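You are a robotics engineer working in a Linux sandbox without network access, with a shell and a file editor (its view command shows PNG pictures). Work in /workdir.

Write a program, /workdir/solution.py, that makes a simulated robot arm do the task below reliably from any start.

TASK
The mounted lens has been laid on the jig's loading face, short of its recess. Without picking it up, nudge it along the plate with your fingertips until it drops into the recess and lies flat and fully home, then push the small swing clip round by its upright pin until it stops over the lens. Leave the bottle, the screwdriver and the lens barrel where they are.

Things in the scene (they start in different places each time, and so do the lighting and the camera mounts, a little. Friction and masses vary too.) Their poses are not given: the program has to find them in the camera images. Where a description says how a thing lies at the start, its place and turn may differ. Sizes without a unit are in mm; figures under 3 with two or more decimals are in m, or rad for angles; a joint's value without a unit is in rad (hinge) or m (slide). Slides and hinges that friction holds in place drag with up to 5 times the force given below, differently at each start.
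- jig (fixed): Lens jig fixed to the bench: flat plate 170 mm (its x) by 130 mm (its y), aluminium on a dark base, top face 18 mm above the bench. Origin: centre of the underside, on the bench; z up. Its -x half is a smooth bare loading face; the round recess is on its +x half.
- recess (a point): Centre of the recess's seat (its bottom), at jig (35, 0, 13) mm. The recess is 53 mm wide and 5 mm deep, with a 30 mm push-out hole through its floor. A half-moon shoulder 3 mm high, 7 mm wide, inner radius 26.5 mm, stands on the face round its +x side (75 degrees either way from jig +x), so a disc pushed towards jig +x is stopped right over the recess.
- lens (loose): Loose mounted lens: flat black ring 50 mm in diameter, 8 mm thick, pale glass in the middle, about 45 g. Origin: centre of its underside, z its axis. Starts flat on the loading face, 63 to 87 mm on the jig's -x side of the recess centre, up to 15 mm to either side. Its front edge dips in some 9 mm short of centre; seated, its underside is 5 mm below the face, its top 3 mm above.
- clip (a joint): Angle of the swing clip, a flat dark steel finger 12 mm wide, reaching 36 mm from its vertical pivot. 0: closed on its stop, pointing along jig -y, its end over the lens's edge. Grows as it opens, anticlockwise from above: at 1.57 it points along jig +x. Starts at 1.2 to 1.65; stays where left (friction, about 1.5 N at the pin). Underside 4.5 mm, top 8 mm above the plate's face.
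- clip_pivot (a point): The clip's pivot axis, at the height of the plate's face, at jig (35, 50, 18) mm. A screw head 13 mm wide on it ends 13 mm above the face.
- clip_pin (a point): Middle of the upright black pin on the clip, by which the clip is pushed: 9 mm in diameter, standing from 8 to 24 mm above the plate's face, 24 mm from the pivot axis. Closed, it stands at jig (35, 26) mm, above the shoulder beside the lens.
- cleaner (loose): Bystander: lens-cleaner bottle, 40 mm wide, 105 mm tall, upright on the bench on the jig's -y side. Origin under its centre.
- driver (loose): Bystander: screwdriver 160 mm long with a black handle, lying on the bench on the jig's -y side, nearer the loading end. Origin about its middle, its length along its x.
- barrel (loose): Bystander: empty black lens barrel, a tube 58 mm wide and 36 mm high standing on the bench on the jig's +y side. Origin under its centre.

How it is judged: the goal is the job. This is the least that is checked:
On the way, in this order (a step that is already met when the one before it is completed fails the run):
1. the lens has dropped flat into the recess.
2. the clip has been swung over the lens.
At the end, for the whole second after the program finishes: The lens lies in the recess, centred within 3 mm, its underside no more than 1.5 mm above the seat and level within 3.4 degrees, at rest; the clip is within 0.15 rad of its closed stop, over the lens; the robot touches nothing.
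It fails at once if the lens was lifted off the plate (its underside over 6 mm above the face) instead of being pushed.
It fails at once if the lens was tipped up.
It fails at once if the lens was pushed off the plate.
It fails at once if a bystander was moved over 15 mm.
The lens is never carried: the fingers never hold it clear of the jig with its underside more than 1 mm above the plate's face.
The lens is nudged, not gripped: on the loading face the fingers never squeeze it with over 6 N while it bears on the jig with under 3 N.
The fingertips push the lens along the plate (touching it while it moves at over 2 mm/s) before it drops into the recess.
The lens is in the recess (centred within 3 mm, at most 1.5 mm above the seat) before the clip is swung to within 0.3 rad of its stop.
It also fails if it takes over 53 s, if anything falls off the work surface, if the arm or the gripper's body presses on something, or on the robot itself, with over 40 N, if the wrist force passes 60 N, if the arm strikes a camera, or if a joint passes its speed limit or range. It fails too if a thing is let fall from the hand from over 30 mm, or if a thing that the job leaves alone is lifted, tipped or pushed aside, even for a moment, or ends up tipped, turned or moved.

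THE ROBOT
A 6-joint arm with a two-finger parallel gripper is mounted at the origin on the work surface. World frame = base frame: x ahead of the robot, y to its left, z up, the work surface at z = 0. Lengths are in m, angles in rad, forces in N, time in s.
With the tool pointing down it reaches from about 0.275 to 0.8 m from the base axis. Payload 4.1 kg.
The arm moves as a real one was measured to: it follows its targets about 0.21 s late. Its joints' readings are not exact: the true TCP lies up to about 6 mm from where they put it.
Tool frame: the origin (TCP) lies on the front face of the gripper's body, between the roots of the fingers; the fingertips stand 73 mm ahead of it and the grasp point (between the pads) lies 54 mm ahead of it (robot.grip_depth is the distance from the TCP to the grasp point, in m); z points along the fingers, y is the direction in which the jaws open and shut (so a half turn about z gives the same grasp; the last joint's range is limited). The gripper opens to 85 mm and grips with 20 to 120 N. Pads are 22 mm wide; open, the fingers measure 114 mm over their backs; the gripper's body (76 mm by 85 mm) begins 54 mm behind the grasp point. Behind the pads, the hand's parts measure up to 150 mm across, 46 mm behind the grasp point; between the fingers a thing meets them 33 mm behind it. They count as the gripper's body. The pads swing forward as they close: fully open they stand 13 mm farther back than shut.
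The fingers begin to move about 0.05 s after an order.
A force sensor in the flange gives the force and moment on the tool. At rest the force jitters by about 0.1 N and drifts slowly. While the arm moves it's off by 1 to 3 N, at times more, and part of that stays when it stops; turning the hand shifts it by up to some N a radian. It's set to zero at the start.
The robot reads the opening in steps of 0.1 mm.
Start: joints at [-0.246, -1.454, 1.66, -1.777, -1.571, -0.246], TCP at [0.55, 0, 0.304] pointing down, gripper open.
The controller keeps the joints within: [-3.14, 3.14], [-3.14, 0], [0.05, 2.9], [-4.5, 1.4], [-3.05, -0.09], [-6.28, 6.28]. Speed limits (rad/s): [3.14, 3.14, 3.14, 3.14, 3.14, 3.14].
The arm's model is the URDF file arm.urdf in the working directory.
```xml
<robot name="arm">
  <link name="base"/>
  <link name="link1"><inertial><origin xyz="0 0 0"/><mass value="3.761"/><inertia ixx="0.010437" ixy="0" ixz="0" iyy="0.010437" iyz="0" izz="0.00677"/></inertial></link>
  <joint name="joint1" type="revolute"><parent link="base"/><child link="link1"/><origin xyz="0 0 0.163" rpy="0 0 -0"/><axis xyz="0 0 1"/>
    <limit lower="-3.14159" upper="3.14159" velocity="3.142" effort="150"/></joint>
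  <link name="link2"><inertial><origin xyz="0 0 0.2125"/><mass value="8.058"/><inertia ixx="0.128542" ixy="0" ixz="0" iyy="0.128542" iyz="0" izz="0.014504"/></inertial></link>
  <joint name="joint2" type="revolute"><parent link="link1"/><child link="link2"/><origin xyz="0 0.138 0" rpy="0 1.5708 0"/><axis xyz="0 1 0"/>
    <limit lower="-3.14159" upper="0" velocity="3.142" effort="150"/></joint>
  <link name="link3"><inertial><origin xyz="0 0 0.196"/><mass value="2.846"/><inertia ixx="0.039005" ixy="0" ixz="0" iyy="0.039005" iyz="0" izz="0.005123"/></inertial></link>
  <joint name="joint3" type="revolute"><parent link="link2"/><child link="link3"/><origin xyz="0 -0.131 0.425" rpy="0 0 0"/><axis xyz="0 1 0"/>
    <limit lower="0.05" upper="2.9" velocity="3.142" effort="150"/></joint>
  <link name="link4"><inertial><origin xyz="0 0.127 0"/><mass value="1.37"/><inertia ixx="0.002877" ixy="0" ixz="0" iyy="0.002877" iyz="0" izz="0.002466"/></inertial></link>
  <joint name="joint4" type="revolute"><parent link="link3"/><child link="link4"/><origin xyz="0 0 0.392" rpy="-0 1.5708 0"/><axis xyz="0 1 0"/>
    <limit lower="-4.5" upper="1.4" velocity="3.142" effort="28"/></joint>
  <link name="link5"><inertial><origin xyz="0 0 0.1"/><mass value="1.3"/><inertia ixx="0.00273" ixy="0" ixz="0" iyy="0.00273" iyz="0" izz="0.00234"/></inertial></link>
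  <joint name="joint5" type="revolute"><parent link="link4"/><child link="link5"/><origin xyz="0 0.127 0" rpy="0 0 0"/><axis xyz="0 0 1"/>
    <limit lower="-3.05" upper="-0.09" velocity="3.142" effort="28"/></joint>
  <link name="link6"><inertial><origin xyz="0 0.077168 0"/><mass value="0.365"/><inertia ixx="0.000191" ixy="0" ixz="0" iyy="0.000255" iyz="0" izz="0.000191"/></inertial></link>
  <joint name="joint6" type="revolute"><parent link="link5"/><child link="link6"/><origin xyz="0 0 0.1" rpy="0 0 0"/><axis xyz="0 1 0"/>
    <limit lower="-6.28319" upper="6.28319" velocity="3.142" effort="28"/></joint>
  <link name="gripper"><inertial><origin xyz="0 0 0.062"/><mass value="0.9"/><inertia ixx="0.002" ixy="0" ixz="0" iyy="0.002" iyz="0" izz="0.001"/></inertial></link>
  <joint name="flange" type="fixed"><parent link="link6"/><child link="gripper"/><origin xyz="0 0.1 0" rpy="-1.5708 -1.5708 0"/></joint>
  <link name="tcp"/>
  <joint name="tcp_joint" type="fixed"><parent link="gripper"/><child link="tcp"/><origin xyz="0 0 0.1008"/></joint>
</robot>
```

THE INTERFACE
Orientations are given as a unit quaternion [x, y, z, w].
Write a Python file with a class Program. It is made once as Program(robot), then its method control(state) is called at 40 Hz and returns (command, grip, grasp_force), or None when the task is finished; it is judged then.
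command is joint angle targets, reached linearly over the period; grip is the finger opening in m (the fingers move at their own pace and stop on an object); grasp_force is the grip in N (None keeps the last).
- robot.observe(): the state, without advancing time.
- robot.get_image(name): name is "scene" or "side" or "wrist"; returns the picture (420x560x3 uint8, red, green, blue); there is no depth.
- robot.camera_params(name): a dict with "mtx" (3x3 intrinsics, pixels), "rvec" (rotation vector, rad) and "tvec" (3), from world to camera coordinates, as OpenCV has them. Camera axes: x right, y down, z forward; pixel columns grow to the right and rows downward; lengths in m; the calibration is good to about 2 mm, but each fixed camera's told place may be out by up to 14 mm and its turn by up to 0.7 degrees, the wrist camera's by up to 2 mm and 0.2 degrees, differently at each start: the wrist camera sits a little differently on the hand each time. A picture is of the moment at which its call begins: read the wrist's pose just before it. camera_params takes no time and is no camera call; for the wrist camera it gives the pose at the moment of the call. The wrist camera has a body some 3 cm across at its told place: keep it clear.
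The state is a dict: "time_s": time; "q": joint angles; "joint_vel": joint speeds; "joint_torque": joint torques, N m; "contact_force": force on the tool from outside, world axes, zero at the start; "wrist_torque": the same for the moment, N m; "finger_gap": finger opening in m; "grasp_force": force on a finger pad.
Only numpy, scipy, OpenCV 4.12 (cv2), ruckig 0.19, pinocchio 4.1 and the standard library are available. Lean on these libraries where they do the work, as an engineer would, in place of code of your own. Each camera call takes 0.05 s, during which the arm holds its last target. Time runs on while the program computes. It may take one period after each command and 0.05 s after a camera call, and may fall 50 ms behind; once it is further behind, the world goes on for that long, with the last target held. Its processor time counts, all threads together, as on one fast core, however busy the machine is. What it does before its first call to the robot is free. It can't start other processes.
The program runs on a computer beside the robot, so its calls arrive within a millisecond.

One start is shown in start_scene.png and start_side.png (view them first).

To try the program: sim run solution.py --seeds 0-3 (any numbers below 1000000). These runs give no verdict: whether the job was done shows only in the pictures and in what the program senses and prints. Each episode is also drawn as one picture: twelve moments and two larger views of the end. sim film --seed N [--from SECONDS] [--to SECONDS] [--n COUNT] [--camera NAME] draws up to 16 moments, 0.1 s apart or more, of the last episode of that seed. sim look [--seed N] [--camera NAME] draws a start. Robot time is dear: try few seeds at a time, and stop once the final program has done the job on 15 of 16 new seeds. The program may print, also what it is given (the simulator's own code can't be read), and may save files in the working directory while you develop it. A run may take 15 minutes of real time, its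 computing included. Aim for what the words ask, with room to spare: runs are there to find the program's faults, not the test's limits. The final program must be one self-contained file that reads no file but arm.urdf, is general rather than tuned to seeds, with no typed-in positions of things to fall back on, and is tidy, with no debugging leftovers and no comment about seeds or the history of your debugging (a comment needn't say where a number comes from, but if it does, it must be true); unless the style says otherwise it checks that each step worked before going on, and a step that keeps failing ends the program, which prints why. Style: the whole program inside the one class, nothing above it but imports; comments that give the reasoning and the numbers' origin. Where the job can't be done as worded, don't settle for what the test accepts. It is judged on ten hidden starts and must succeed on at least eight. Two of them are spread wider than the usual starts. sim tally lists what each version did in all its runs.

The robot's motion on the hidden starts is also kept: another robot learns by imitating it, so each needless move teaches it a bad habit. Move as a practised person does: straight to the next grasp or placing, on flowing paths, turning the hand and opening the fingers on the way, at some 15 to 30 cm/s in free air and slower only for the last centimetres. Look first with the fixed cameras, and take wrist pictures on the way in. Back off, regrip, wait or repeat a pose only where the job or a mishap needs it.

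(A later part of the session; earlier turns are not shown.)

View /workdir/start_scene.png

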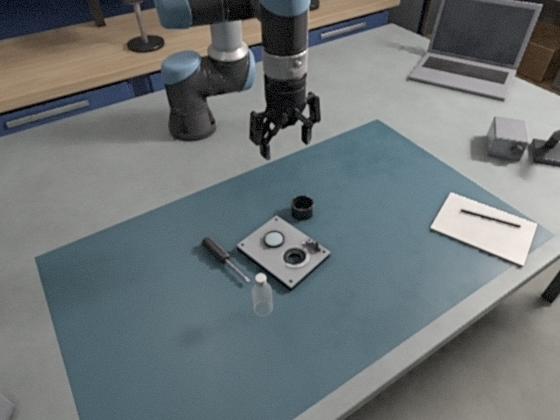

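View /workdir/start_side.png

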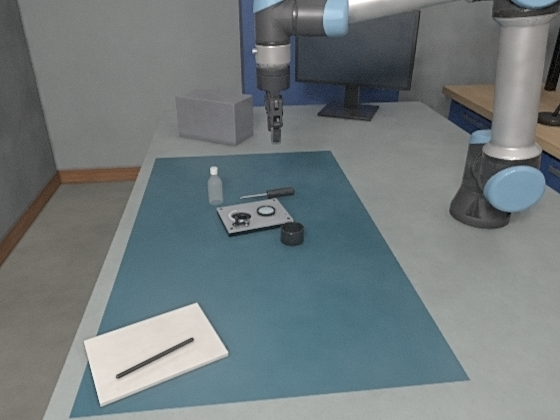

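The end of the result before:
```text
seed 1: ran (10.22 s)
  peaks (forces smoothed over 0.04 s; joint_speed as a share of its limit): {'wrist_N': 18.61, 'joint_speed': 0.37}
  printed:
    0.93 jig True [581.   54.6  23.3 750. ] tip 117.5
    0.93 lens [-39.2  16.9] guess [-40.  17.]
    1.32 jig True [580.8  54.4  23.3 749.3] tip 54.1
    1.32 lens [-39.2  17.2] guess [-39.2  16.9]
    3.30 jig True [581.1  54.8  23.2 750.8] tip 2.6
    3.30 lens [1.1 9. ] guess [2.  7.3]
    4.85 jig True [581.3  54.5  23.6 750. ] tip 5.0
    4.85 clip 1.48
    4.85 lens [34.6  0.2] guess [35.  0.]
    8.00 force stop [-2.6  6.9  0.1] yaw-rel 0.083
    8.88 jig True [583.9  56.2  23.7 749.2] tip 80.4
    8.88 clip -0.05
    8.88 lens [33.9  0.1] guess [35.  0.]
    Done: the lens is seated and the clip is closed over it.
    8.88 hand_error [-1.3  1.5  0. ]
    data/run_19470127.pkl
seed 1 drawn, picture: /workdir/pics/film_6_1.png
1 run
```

View /workdir/pics/film_6_1.png

```bash
cd /workdir; cat > dev/show.py <<'E'
import sys,pickle,numpy as np,cv2
np.set_printoptions(precision=1,suppress=True,linewidth=170)
rows=[]
for f in sys.argv[2:]:
    log,pics=pickle.load(open(f,'rb'))
    W=[p[3][...,::-1] for p in pics if p[0]=='wrist']
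    while len(W)%3: W.append(W[0]*0)
    rows+=[np.hstack(W[i:i+3]) for i in range(0,len(W),3)]
    R=lambda a:np.array([[np.cos(a),-np.sin(a),0],[np.sin(a),np.cos(a),0],[0,0,1]])
    prev=None
    for st,t,m,j in log[::int(sys.argv[1])]:
        if j is None: continue
        tip=lambda p:p[:3]-R(p[3])@[-.024,.0075,0]
        a=(tip(m)-j[:3])@R(j[3])*1e3;c=(tip(t)-j[:3])@R(j[3])*1e3
        v=0 if prev is None else np.linalg.norm(tip(m)-prev[1])/(st['time_s']-prev[0])*1e3; prev=(st['time_s'],tip(m))
        print(f"{st['time_s']:.2f} cmd",c,'act',a,f"v {v:.0f} ang {t[3]-j[3]+np.pi/2:.3f} {m[3]-j[3]+np.pi/2:.3f} F",st['contact_force']@R(m[3]),round(st['finger_gap']*1e3,1))
cv2.imwrite('/tmp/m.png',np.vstack(rows))
E
python dev/show.py 3 data/run_19470127.pkl
```

View /tmp/m.png

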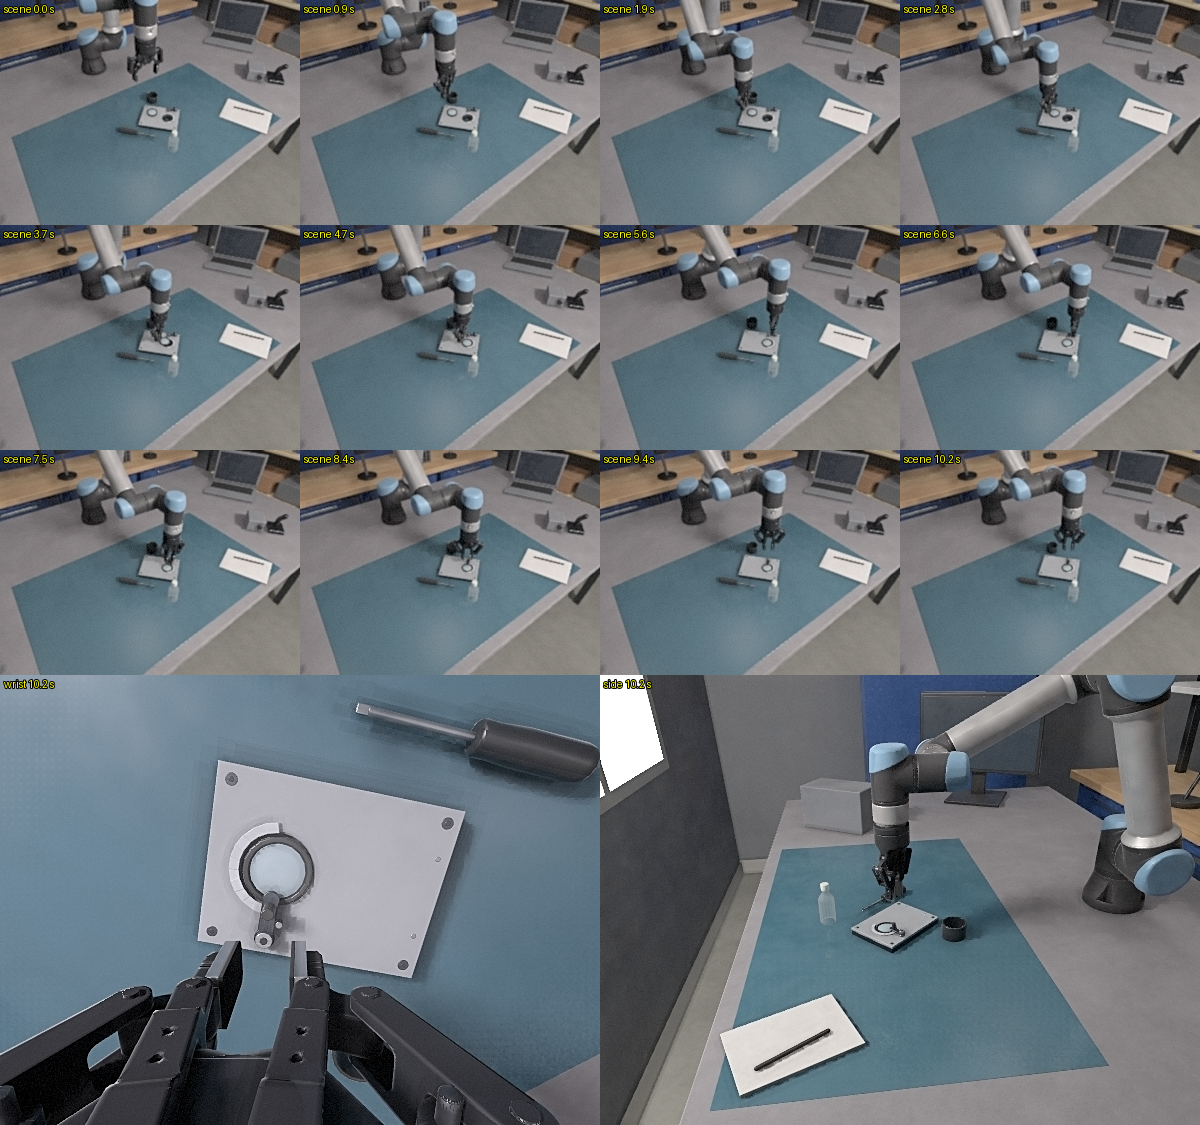

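```text
0.00 cmd [-62.3 -18.2 212.9] act [-62.3 -18.2 212.9] v 0 ang 0.873 0.873 F [0. 0. 0.] 85.4
0.17 cmd [-63.1 -18.1 212.1] act [-62.3 -18.2 212.9] v 0 ang 0.876 0.873 F [ 0.1 -0.1 -0.4] 83.0
0.25 cmd [-64.3 -17.6 208.4] act [-62.4 -18.2 212.8] v 2 ang 0.891 0.873 F [ 0.   0.1 -0.4] 73.2
0.33 cmd [-65.1 -16.7 200.5] act [-62.8 -18.1 212.2] v 10 ang 0.924 0.876 F [0.3 0.5 0.6] 62.7
0.40 cmd [-65.5 -15.6 188.1] act [-63.5 -17.8 209.8] v 33 ang 0.978 0.886 F [0.6 0.2 1.2] 51.6
0.47 cmd [-65.7 -14.2 172.7] act [-64.2 -17.4 204.7] v 70 ang 1.045 0.908 F [0.6 0.7 1.2] 40.0
0.55 cmd [-65.9 -12.6 156.3] act [-64.6 -16.6 196. ] v 116 ang 1.115 0.946 F [0.8 1.3 1.8] 28.3
0.62 cmd [-66.2 -10.9 139.8] act [-65.  -15.6 184.1] v 159 ang 1.186 0.997 F [0.9 1.3 0.5] 24.1
0.70 cmd [-66.6  -9.1 123.3] act [-65.2 -14.3 170.1] v 189 ang 1.257 1.056 F [ 1.4  0.7 -0.6] 24.1
0.78 cmd [-67.1  -7.3 106.8] act [-65.5 -12.9 154.8] v 204 ang 1.328 1.121 F [ 1.6  1.4 -1.2] 24.1
0.85 cmd [-67.7  -5.4  90.3] act [-65.8 -11.4 138.9] v 213 ang 1.398 1.189 F [1.3 0.9 0.1] 24.1
0.97 cmd [-65.5  -3.5  69.5] act [-63.7  -8.9 108.4] v 203 ang 1.413 1.244 F [ 3.   0.8 -0.6] 24.1
1.05 cmd [-66.6   0.3  57.2] act [-64.1  -7.5  95.8] v 168 ang 1.467 1.299 F [2.3 1.1 1. ] 24.1
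1.12 cmd [-67.7   4.6  48.9] act [-64.7  -5.5  82.7] v 177 ang 1.501 1.356 F [ 3.4  1.2 -0.3] 24.1
1.20 cmd [-69.    8.3  43.3] act [-65.5  -2.7  70.2] v 171 ang 1.512 1.409 F [ 3.6  1.3 -0.7] 24.1
1.27 cmd [-70.6  11.5  38.3] act [-66.6   0.8  59.8] v 147 ang 1.501 1.451 F [4.5 1.5 0.2] 24.1
1.40 cmd [-72.1  14.4  33.2] act [-68.4   6.7  47. ] v 114 ang 1.474 1.487 F [ 4.3  1.2 -0.3] 24.1
1.48 cmd [-74.8  18.6  28. ] act [-69.6   9.5  41.9] v 80 ang 1.436 1.490 F [5.  1.2 0.4] 24.1
1.55 cmd [-77.9  23.2  22.7] act [-71.   12.1  37.4] v 72 ang 1.398 1.479 F [4.7 1.2 0.4] 24.1
1.62 cmd [-79.7  26.1  17.5] act [-73.   15.4  32.6] v 82 ang 1.367 1.457 F [4.  1.6 0. ] 24.1
1.70 cmd [-80.1  26.6  12.3] act [-75.3  19.1  27.6] v 89 ang 1.351 1.428 F [ 3.1  1.3 -0.1] 24.1
1.77 cmd [-80.1  26.5   7.8] act [-77.3  22.3  22.5] v 84 ang 1.347 1.399 F [3.2 2.1 0. ] 24.1
1.85 cmd [-80.1  26.5   5.7] act [-78.6  24.3  17.4] v 75 ang 1.347 1.377 F [3.8 1.6 1.1] 24.1
1.93 cmd [-80.1  26.5   4.9] act [-79.3  25.4  12.9] v 63 ang 1.347 1.363 F [3.6 1.1 0.3] 24.1
2.00 cmd [-80.1  26.5   3.5] act [-79.7  26.    9.5] v 46 ang 1.347 1.355 F [3.3 1.3 0.1] 24.1
2.08 cmd [-80.1  26.5   2.6] act [-79.9  26.2   7.2] v 31 ang 1.347 1.351 F [ 3.3  1.1 -0.3] 24.1
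2.15 cmd [-80.   26.4   2.5] act [-80.   26.4   5.3] v 24 ang 1.347 1.349 F [ 3.2  1.7 -0.2] 24.1
2.23 cmd [-78.6  25.8   2.5] act [-80.1  26.5   4. ] v 17 ang 1.347 1.348 F [4.  1.3 0.2] 24.1
2.30 cmd [-74.9  25.    2.5] act [-79.9  26.4   3.3] v 10 ang 1.347 1.347 F [ 3.6  1.5 -0.1] 24.1
2.38 cmd [-70.5  24.    2.5] act [-79.   26.1   2.9] v 14 ang 1.347 1.347 F [3.2 1.6 0.1] 24.1
2.45 cmd [-66.1  23.    2.5] act [-76.8  25.5   2.7] v 30 ang 1.347 1.347 F [2.9 1.3 0.1] 24.1
2.52 cmd [-61.7  22.    2.5] act [-73.6  24.7   2.6] v 44 ang 1.347 1.347 F [3.  1.6 0.2] 24.1
2.60 cmd [-57.3  21.    2.5] act [-69.9  23.8   2.5] v 51 ang 1.347 1.347 F [ 2.8  1.6 -0.3] 24.1
2.67 cmd [-53.   20.    2.5] act [-65.8  22.9   2.5] v 56 ang 1.347 1.347 F [3.2 1.1 0.1] 24.1
2.75 cmd [-48.6  19.    2.5] act [-61.6  21.9   2.5] v 58 ang 1.347 1.347 F [3.1 1.  0.3] 24.1
2.83 cmd [-44.2  18.    2.5] act [-57.3  20.9   2.5] v 59 ang 1.347 1.347 F [3.  1.2 0.2] 24.1
2.90 cmd [-39.8  17.    2.5] act [-52.9  19.9   2.5] v 59 ang 1.347 1.347 F [ 2.6  1.8 -0.2] 24.1
2.98 cmd [-35.4  16.    2.5] act [-48.6  18.9   2.5] v 60 ang 1.347 1.347 F [ 2.3  1.7 -0.2] 24.1
3.05 cmd [-31.   15.    2.5] act [-44.2  17.9   2.5] v 60 ang 1.347 1.347 F [ 2.8  1.  -0.1] 24.1
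3.12 cmd [-26.6  14.    2.5] act [-39.8  16.9   2.5] v 60 ang 1.347 1.347 F [2.9 1.2 0.4] 24.1
3.20 cmd [-22.2  13.    2.5] act [-35.4  16.    2.5] v 60 ang 1.347 1.347 F [ 3.5  1.2 -0.1] 24.1
3.27 cmd [-17.9  12.    2.5] act [-31.   15.    2.5] v 60 ang 1.347 1.347 F [ 3.2  1.2 -0.2] 24.1
3.40 cmd [-14.   10.7   2.5] act [-24.4  13.3   2.7] v 58 ang 1.346 1.345 F [3.1 1.1 0.7] 24.1
3.48 cmd [-9.8  8.8  2.5] act [-21.   12.6   2.6] v 47 ang 1.347 1.345 F [3.4 1.2 0.2] 24.1
3.55 cmd [-5.5  7.7  2.5] act [-17.5  11.5   2.6] v 50 ang 1.347 1.346 F [ 3.4  1.7 -0.2] 24.1
3.62 cmd [-1.9  6.9  2.5] act [-13.6  10.2   2.6] v 54 ang 1.347 1.346 F [ 2.9  1.  -0.5] 24.1
3.70 cmd [-0.9  6.6  2.5] act [-9.6  9.   2.5] v 56 ang 1.347 1.346 F [ 2.8  1.2 -0.6] 24.1
3.77 cmd [-1.9  6.9  2.5] act [-6.   7.9  2.5] v 49 ang 1.347 1.347 F [ 3.4  1.6 -0. ] 24.1
3.85 cmd [-3.1  7.1  2.5] act [-3.8  7.3  2.5] v 31 ang 1.347 1.347 F [ 3.6  1.6 -0.1] 24.1
3.92 cmd [-2.6  7.   2.5] act [-2.9  7.1  2.5] v 11 ang 1.347 1.347 F [3.2 1.1 0.3] 24.1
4.00 cmd [-1.2  6.7  2.5] act [-2.9  7.1  2.5] v 1 ang 1.347 1.347 F [3.1 1.6 0.3] 24.1
4.08 cmd [0.3 6.3 2.5] act [-2.6  7.   2.5] v 4 ang 1.347 1.347 F [ 3.   1.5 -0.2] 24.1
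4.15 cmd [1.8 6.  2.5] act [-1.8  6.9  2.5] v 10 ang 1.347 1.347 F [3.1 1.2 0. ] 24.1
4.22 cmd [3.2 5.7 2.5] act [-0.8  6.6  2.5] v 15 ang 1.347 1.347 F [ 3.   1.2 -0.5] 24.1
4.30 cmd [4.2 5.5 2.5] act [0.5 6.3 2.5] v 17 ang 1.347 1.347 F [2.8 1.7 0. ] 24.1
4.38 cmd [4.3 5.4 2.5] act [1.8 6.  2.5] v 18 ang 1.347 1.347 F [3.1 1.5 0. ] 24.1
4.45 cmd [4.3 5.4 2.5] act [2.9 5.7 2.5] v 15 ang 1.347 1.347 F [ 2.6  1.2 -0.2] 24.1
4.53 cmd [4.3 5.4 2.5] act [3.6 5.6 2.5] v 9 ang 1.347 1.347 F [ 3.5  1.2 -0.2] 24.1
4.60 cmd [4.  5.5 2.9] act [3.9 5.5 2.5] v 5 ang 1.347 1.347 F [ 3.2  1.1 -0.3] 24.1
4.67 cmd [2.5 5.8 5.3] act [4.1 5.5 2.5] v 2 ang 1.347 1.347 F [ 2.7  1.1 -0.3] 24.1
4.75 cmd [ 1.4  6.1 11.2] act [3.8 5.5 2.9] v 6 ang 1.347 1.347 F [ 3.5  1.5 -0.2] 24.1
4.83 cmd [ 1.4  6.1 19. ] act [3.1 5.7 4.4] v 23 ang 1.347 1.347 F [ 3.6  1.5 -0.6] 24.1
4.95 cmd [ 1.9  6.8 26.3] act [ 2.2  6.3 10.8] v 54 ang 1.349 1.347 F [ 2.8  0.8 -0.2] 24.1
5.03 cmd [ 5.   8.8 31.7] act [ 1.9  6.4 15.4] v 61 ang 1.359 1.347 F [ 3.1  1.2 -0.4] 24.1
5.10 cmd [12.9 14.1 33.8] act [ 2.2  6.7 20.7] v 71 ang 1.385 1.349 F [ 3.5  1.5 -0.5] 24.1
5.17 cmd [24.7 21.7 34. ] act [ 4.2  8.  25.9] v 76 ang 1.432 1.356 F [2.3 0.5 0.1] 24.1
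5.25 cmd [37.9 30.  34. ] act [ 9.2 11.2 29.6] v 93 ang 1.491 1.373 F [ 2.6  1.1 -0.8] 24.1
5.33 cmd [49.6 37.2 34. ] act [17.3 16.4 31.8] v 131 ang 1.555 1.405 F [2.1 1.  0.6] 24.1
5.40 cmd [57.5 41.6 34. ] act [27.6 22.9 32.9] v 163 ang 1.614 1.449 F [ 2.9  0.7 -0.3] 24.1
5.47 cmd [60.6 43.4 34. ] act [38.2 29.5 33.5] v 168 ang 1.661 1.502 F [ 4.3  1.6 -0.2] 24.1
5.55 cmd [61.2 44.  34. ] act [47.3 35.1 33.8] v 142 ang 1.688 1.557 F [5.3 1.1 0.5] 24.1
5.62 cmd [61.2 44.3 33.2] act [53.6 39.  33.9] v 99 ang 1.699 1.607 F [5.3 2.  0.1] 24.1
5.70 cmd [61.2 44.3 30. ] act [57.3 41.5 33.9] v 59 ang 1.700 1.645 F [ 4.9  1.2 -0.3] 24.1
5.78 cmd [61.2 44.3 25.6] act [59.3 42.8 33.3] v 33 ang 1.700 1.670 F [5.4 1.7 0.3] 24.1
5.85 cmd [61.2 44.3 21.1] act [60.3 43.5 31.5] v 29 ang 1.700 1.684 F [5.2 1.2 0.3] 24.1
5.92 cmd [61.2 44.3 16.7] act [60.8 43.9 28.5] v 41 ang 1.700 1.692 F [ 5.5  1.8 -0.2] 24.1
6.00 cmd [61.2 44.3 13.7] act [61.  44.1 24.8] v 50 ang 1.700 1.696 F [4.3 1.4 0.5] 24.1
6.08 cmd [61.2 44.3 13. ] act [61.1 44.2 20.8] v 53 ang 1.700 1.698 F [5.4 0.8 0.7] 24.1
6.15 cmd [61.1 44.2 13. ] act [61.2 44.3 17.5] v 45 ang 1.700 1.699 F [ 5.5  1.4 -0.1] 24.1
6.22 cmd [59.8 44.  13. ] act [61.2 44.3 15.3] v 29 ang 1.693 1.699 F [5.9 1.5 0.1] 24.1
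6.30 cmd [58.3 43.8 13. ] act [61.  44.2 14.2] v 16 ang 1.673 1.699 F [ 5.6  1.3 -0.2] 24.1
6.38 cmd [57.7 42.9 13. ] act [60.3 44.1 13.6] v 12 ang 1.632 1.694 F [5.4 1.8 0. ] 24.1
6.45 cmd [57.3 41.4 13. ] act [59.4 43.9 13.3] v 13 ang 1.569 1.681 F [ 5.6  1.1 -0.1] 24.1
6.53 cmd [56.6 39.5 13. ] act [58.6 43.3 13.1] v 13 ang 1.489 1.653 F [5.3 0.7 0.1] 24.1
6.60 cmd [55.7 37.4 13. ] act [58.  42.3 13.1] v 16 ang 1.400 1.608 F [ 5.3  1.5 -0.3] 24.1
6.67 cmd [54.6 35.5 13. ] act [57.3 40.9 13. ] v 21 ang 1.310 1.546 F [ 4.   1.3 -0.1] 24.1
6.75 cmd [53.3 33.6 13. ] act [56.5 39.2 13. ] v 24 ang 1.220 1.472 F [4.4 4.5 1.1] 24.1
6.83 cmd [51.8 31.9 13. ] act [55.6 37.6 13. ] v 25 ang 1.130 1.391 F [4.1 5.3 0.6] 24.1
6.90 cmd [50.2 30.3 13. ] act [54.6 35.8 13. ] v 28 ang 1.040 1.306 F [4.4 4.9 0.2] 24.1
6.97 cmd [48.5 28.9 13. ] act [53.3 34.  13. ] v 29 ang 0.950 1.218 F [3.8 5.6 0.7] 24.1
7.05 cmd [46.6 27.6 13. ] act [51.9 32.3 13.1] v 29 ang 0.860 1.129 F [ 4.6  4.4 -0.4] 24.1
7.12 cmd [44.6 26.5 13. ] act [50.4 30.7 13.1] v 30 ang 0.770 1.040 F [3.1 5.3 1. ] 24.1
7.20 cmd [42.6 25.5 13. ] act [48.6 29.3 13.1] v 30 ang 0.680 0.950 F [ 1.9  4.4 -0.2] 24.1
7.28 cmd [40.4 24.8 13. ] act [46.8 28.  13.1] v 30 ang 0.590 0.860 F [ 1.9  3.1 -0.3] 24.1
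7.35 cmd [38.3 24.3 13. ] act [44.8 26.9 13.1] v 30 ang 0.500 0.770 F [-0.5  2.6  0.4] 24.1
7.42 cmd [36.  23.9 13. ] act [42.7 26.  13.1] v 30 ang 0.410 0.680 F [-1.4  2.7  0.6] 24.1
7.50 cmd [33.8 23.8 13. ] act [40.5 25.3 13. ] v 30 ang 0.320 0.590 F [-2.5  2.2  1.7] 24.1
7.58 cmd [31.5 23.8 13. ] act [38.3 24.8 13. ] v 30 ang 0.231 0.500 F [-4.2  1.6  1.1] 24.1
7.65 cmd [29.5 24.1 13. ] act [36.1 24.5 12.9] v 30 ang 0.151 0.410 F [-4.6  0.6  0.7] 24.1
7.72 cmd [28.  24.3 13. ] act [33.9 24.4 12.9] v 29 ang 0.088 0.322 F [-4.3  0.8  0.6] 24.1
7.80 cmd [27.  24.6 13. ] act [31.9 24.4 12.9] v 27 ang 0.047 0.239 F [-5.5 -0.2  1.2] 24.1
7.88 cmd [26.5 24.7 13. ] act [30.1 24.6 12.9] v 24 ang 0.027 0.167 F [-5.1  0.1 -0.3] 24.1
7.95 cmd [26.4 24.7 13. ] act [28.7 24.7 13. ] v 18 ang 0.025 0.110 F [-4.8 -0.1  0.6] 24.1
8.03 cmd [26.6 24.7 13.1] act [28. 25. 13.] v 10 ang 0.032 0.072 F [-7.1  4.8 -1.1] 24.1
8.10 cmd [27.  24.6 14.6] act [27.8 25.2 13.1] v 5 ang 0.050 0.051 F [-6.8  7.3 -1.9] 24.1
8.18 cmd [27.8 24.4 19.6] act [27.7 25.3 13.2] v 3 ang 0.082 0.044 F [-6.3  8.9 -4.5] 24.1
8.25 cmd [28.8 24.2 29. ] act [27.7 25.4 13.9] v 10 ang 0.120 0.050 F [ -3.4   9.6 -15.1] 24.1
8.32 cmd [29.7 24.  41.6] act [27.9 25.3 16.8] v 38 ang 0.156 0.068 F [ -3.1   5.8 -10.7] 24.1
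8.40 cmd [30.3 24.  55.3] act [28.3 24.7 23.1] v 85 ang 0.181 0.094 F [-1.9 -3.7 -0.8] 24.1
8.47 cmd [30.5 23.9 68.1] act [28.9 24.2 32.6] v 126 ang 0.192 0.124 F [-2.  -2.9 -1.4] 24.1
8.55 cmd [30.6 23.9 77.8] act [29.7 23.9 43.8] v 151 ang 0.193 0.150 F [-2.9 -2.8 -0. ] 24.1
8.62 cmd [30.6 23.9 83.1] act [30.2 23.8 55.6] v 157 ang 0.193 0.169 F [-2.2 -2.4  0.2] 24.1
8.70 cmd [30.6 23.9 84.9] act [30.5 23.7 66.2] v 142 ang 0.193 0.180 F [-2.2 -3.1 -0. ] 24.1
8.78 cmd [30.6 23.9 85. ] act [30.7 23.7 74.3] v 107 ang 0.193 0.187 F [-2.2 -2.9  0.1] 24.1
8.85 cmd [30.6 23.9 85. ] act [30.7 23.8 79.4] v 68 ang 0.193 0.190 F [-2.  -2.9  0.5] 24.1
```

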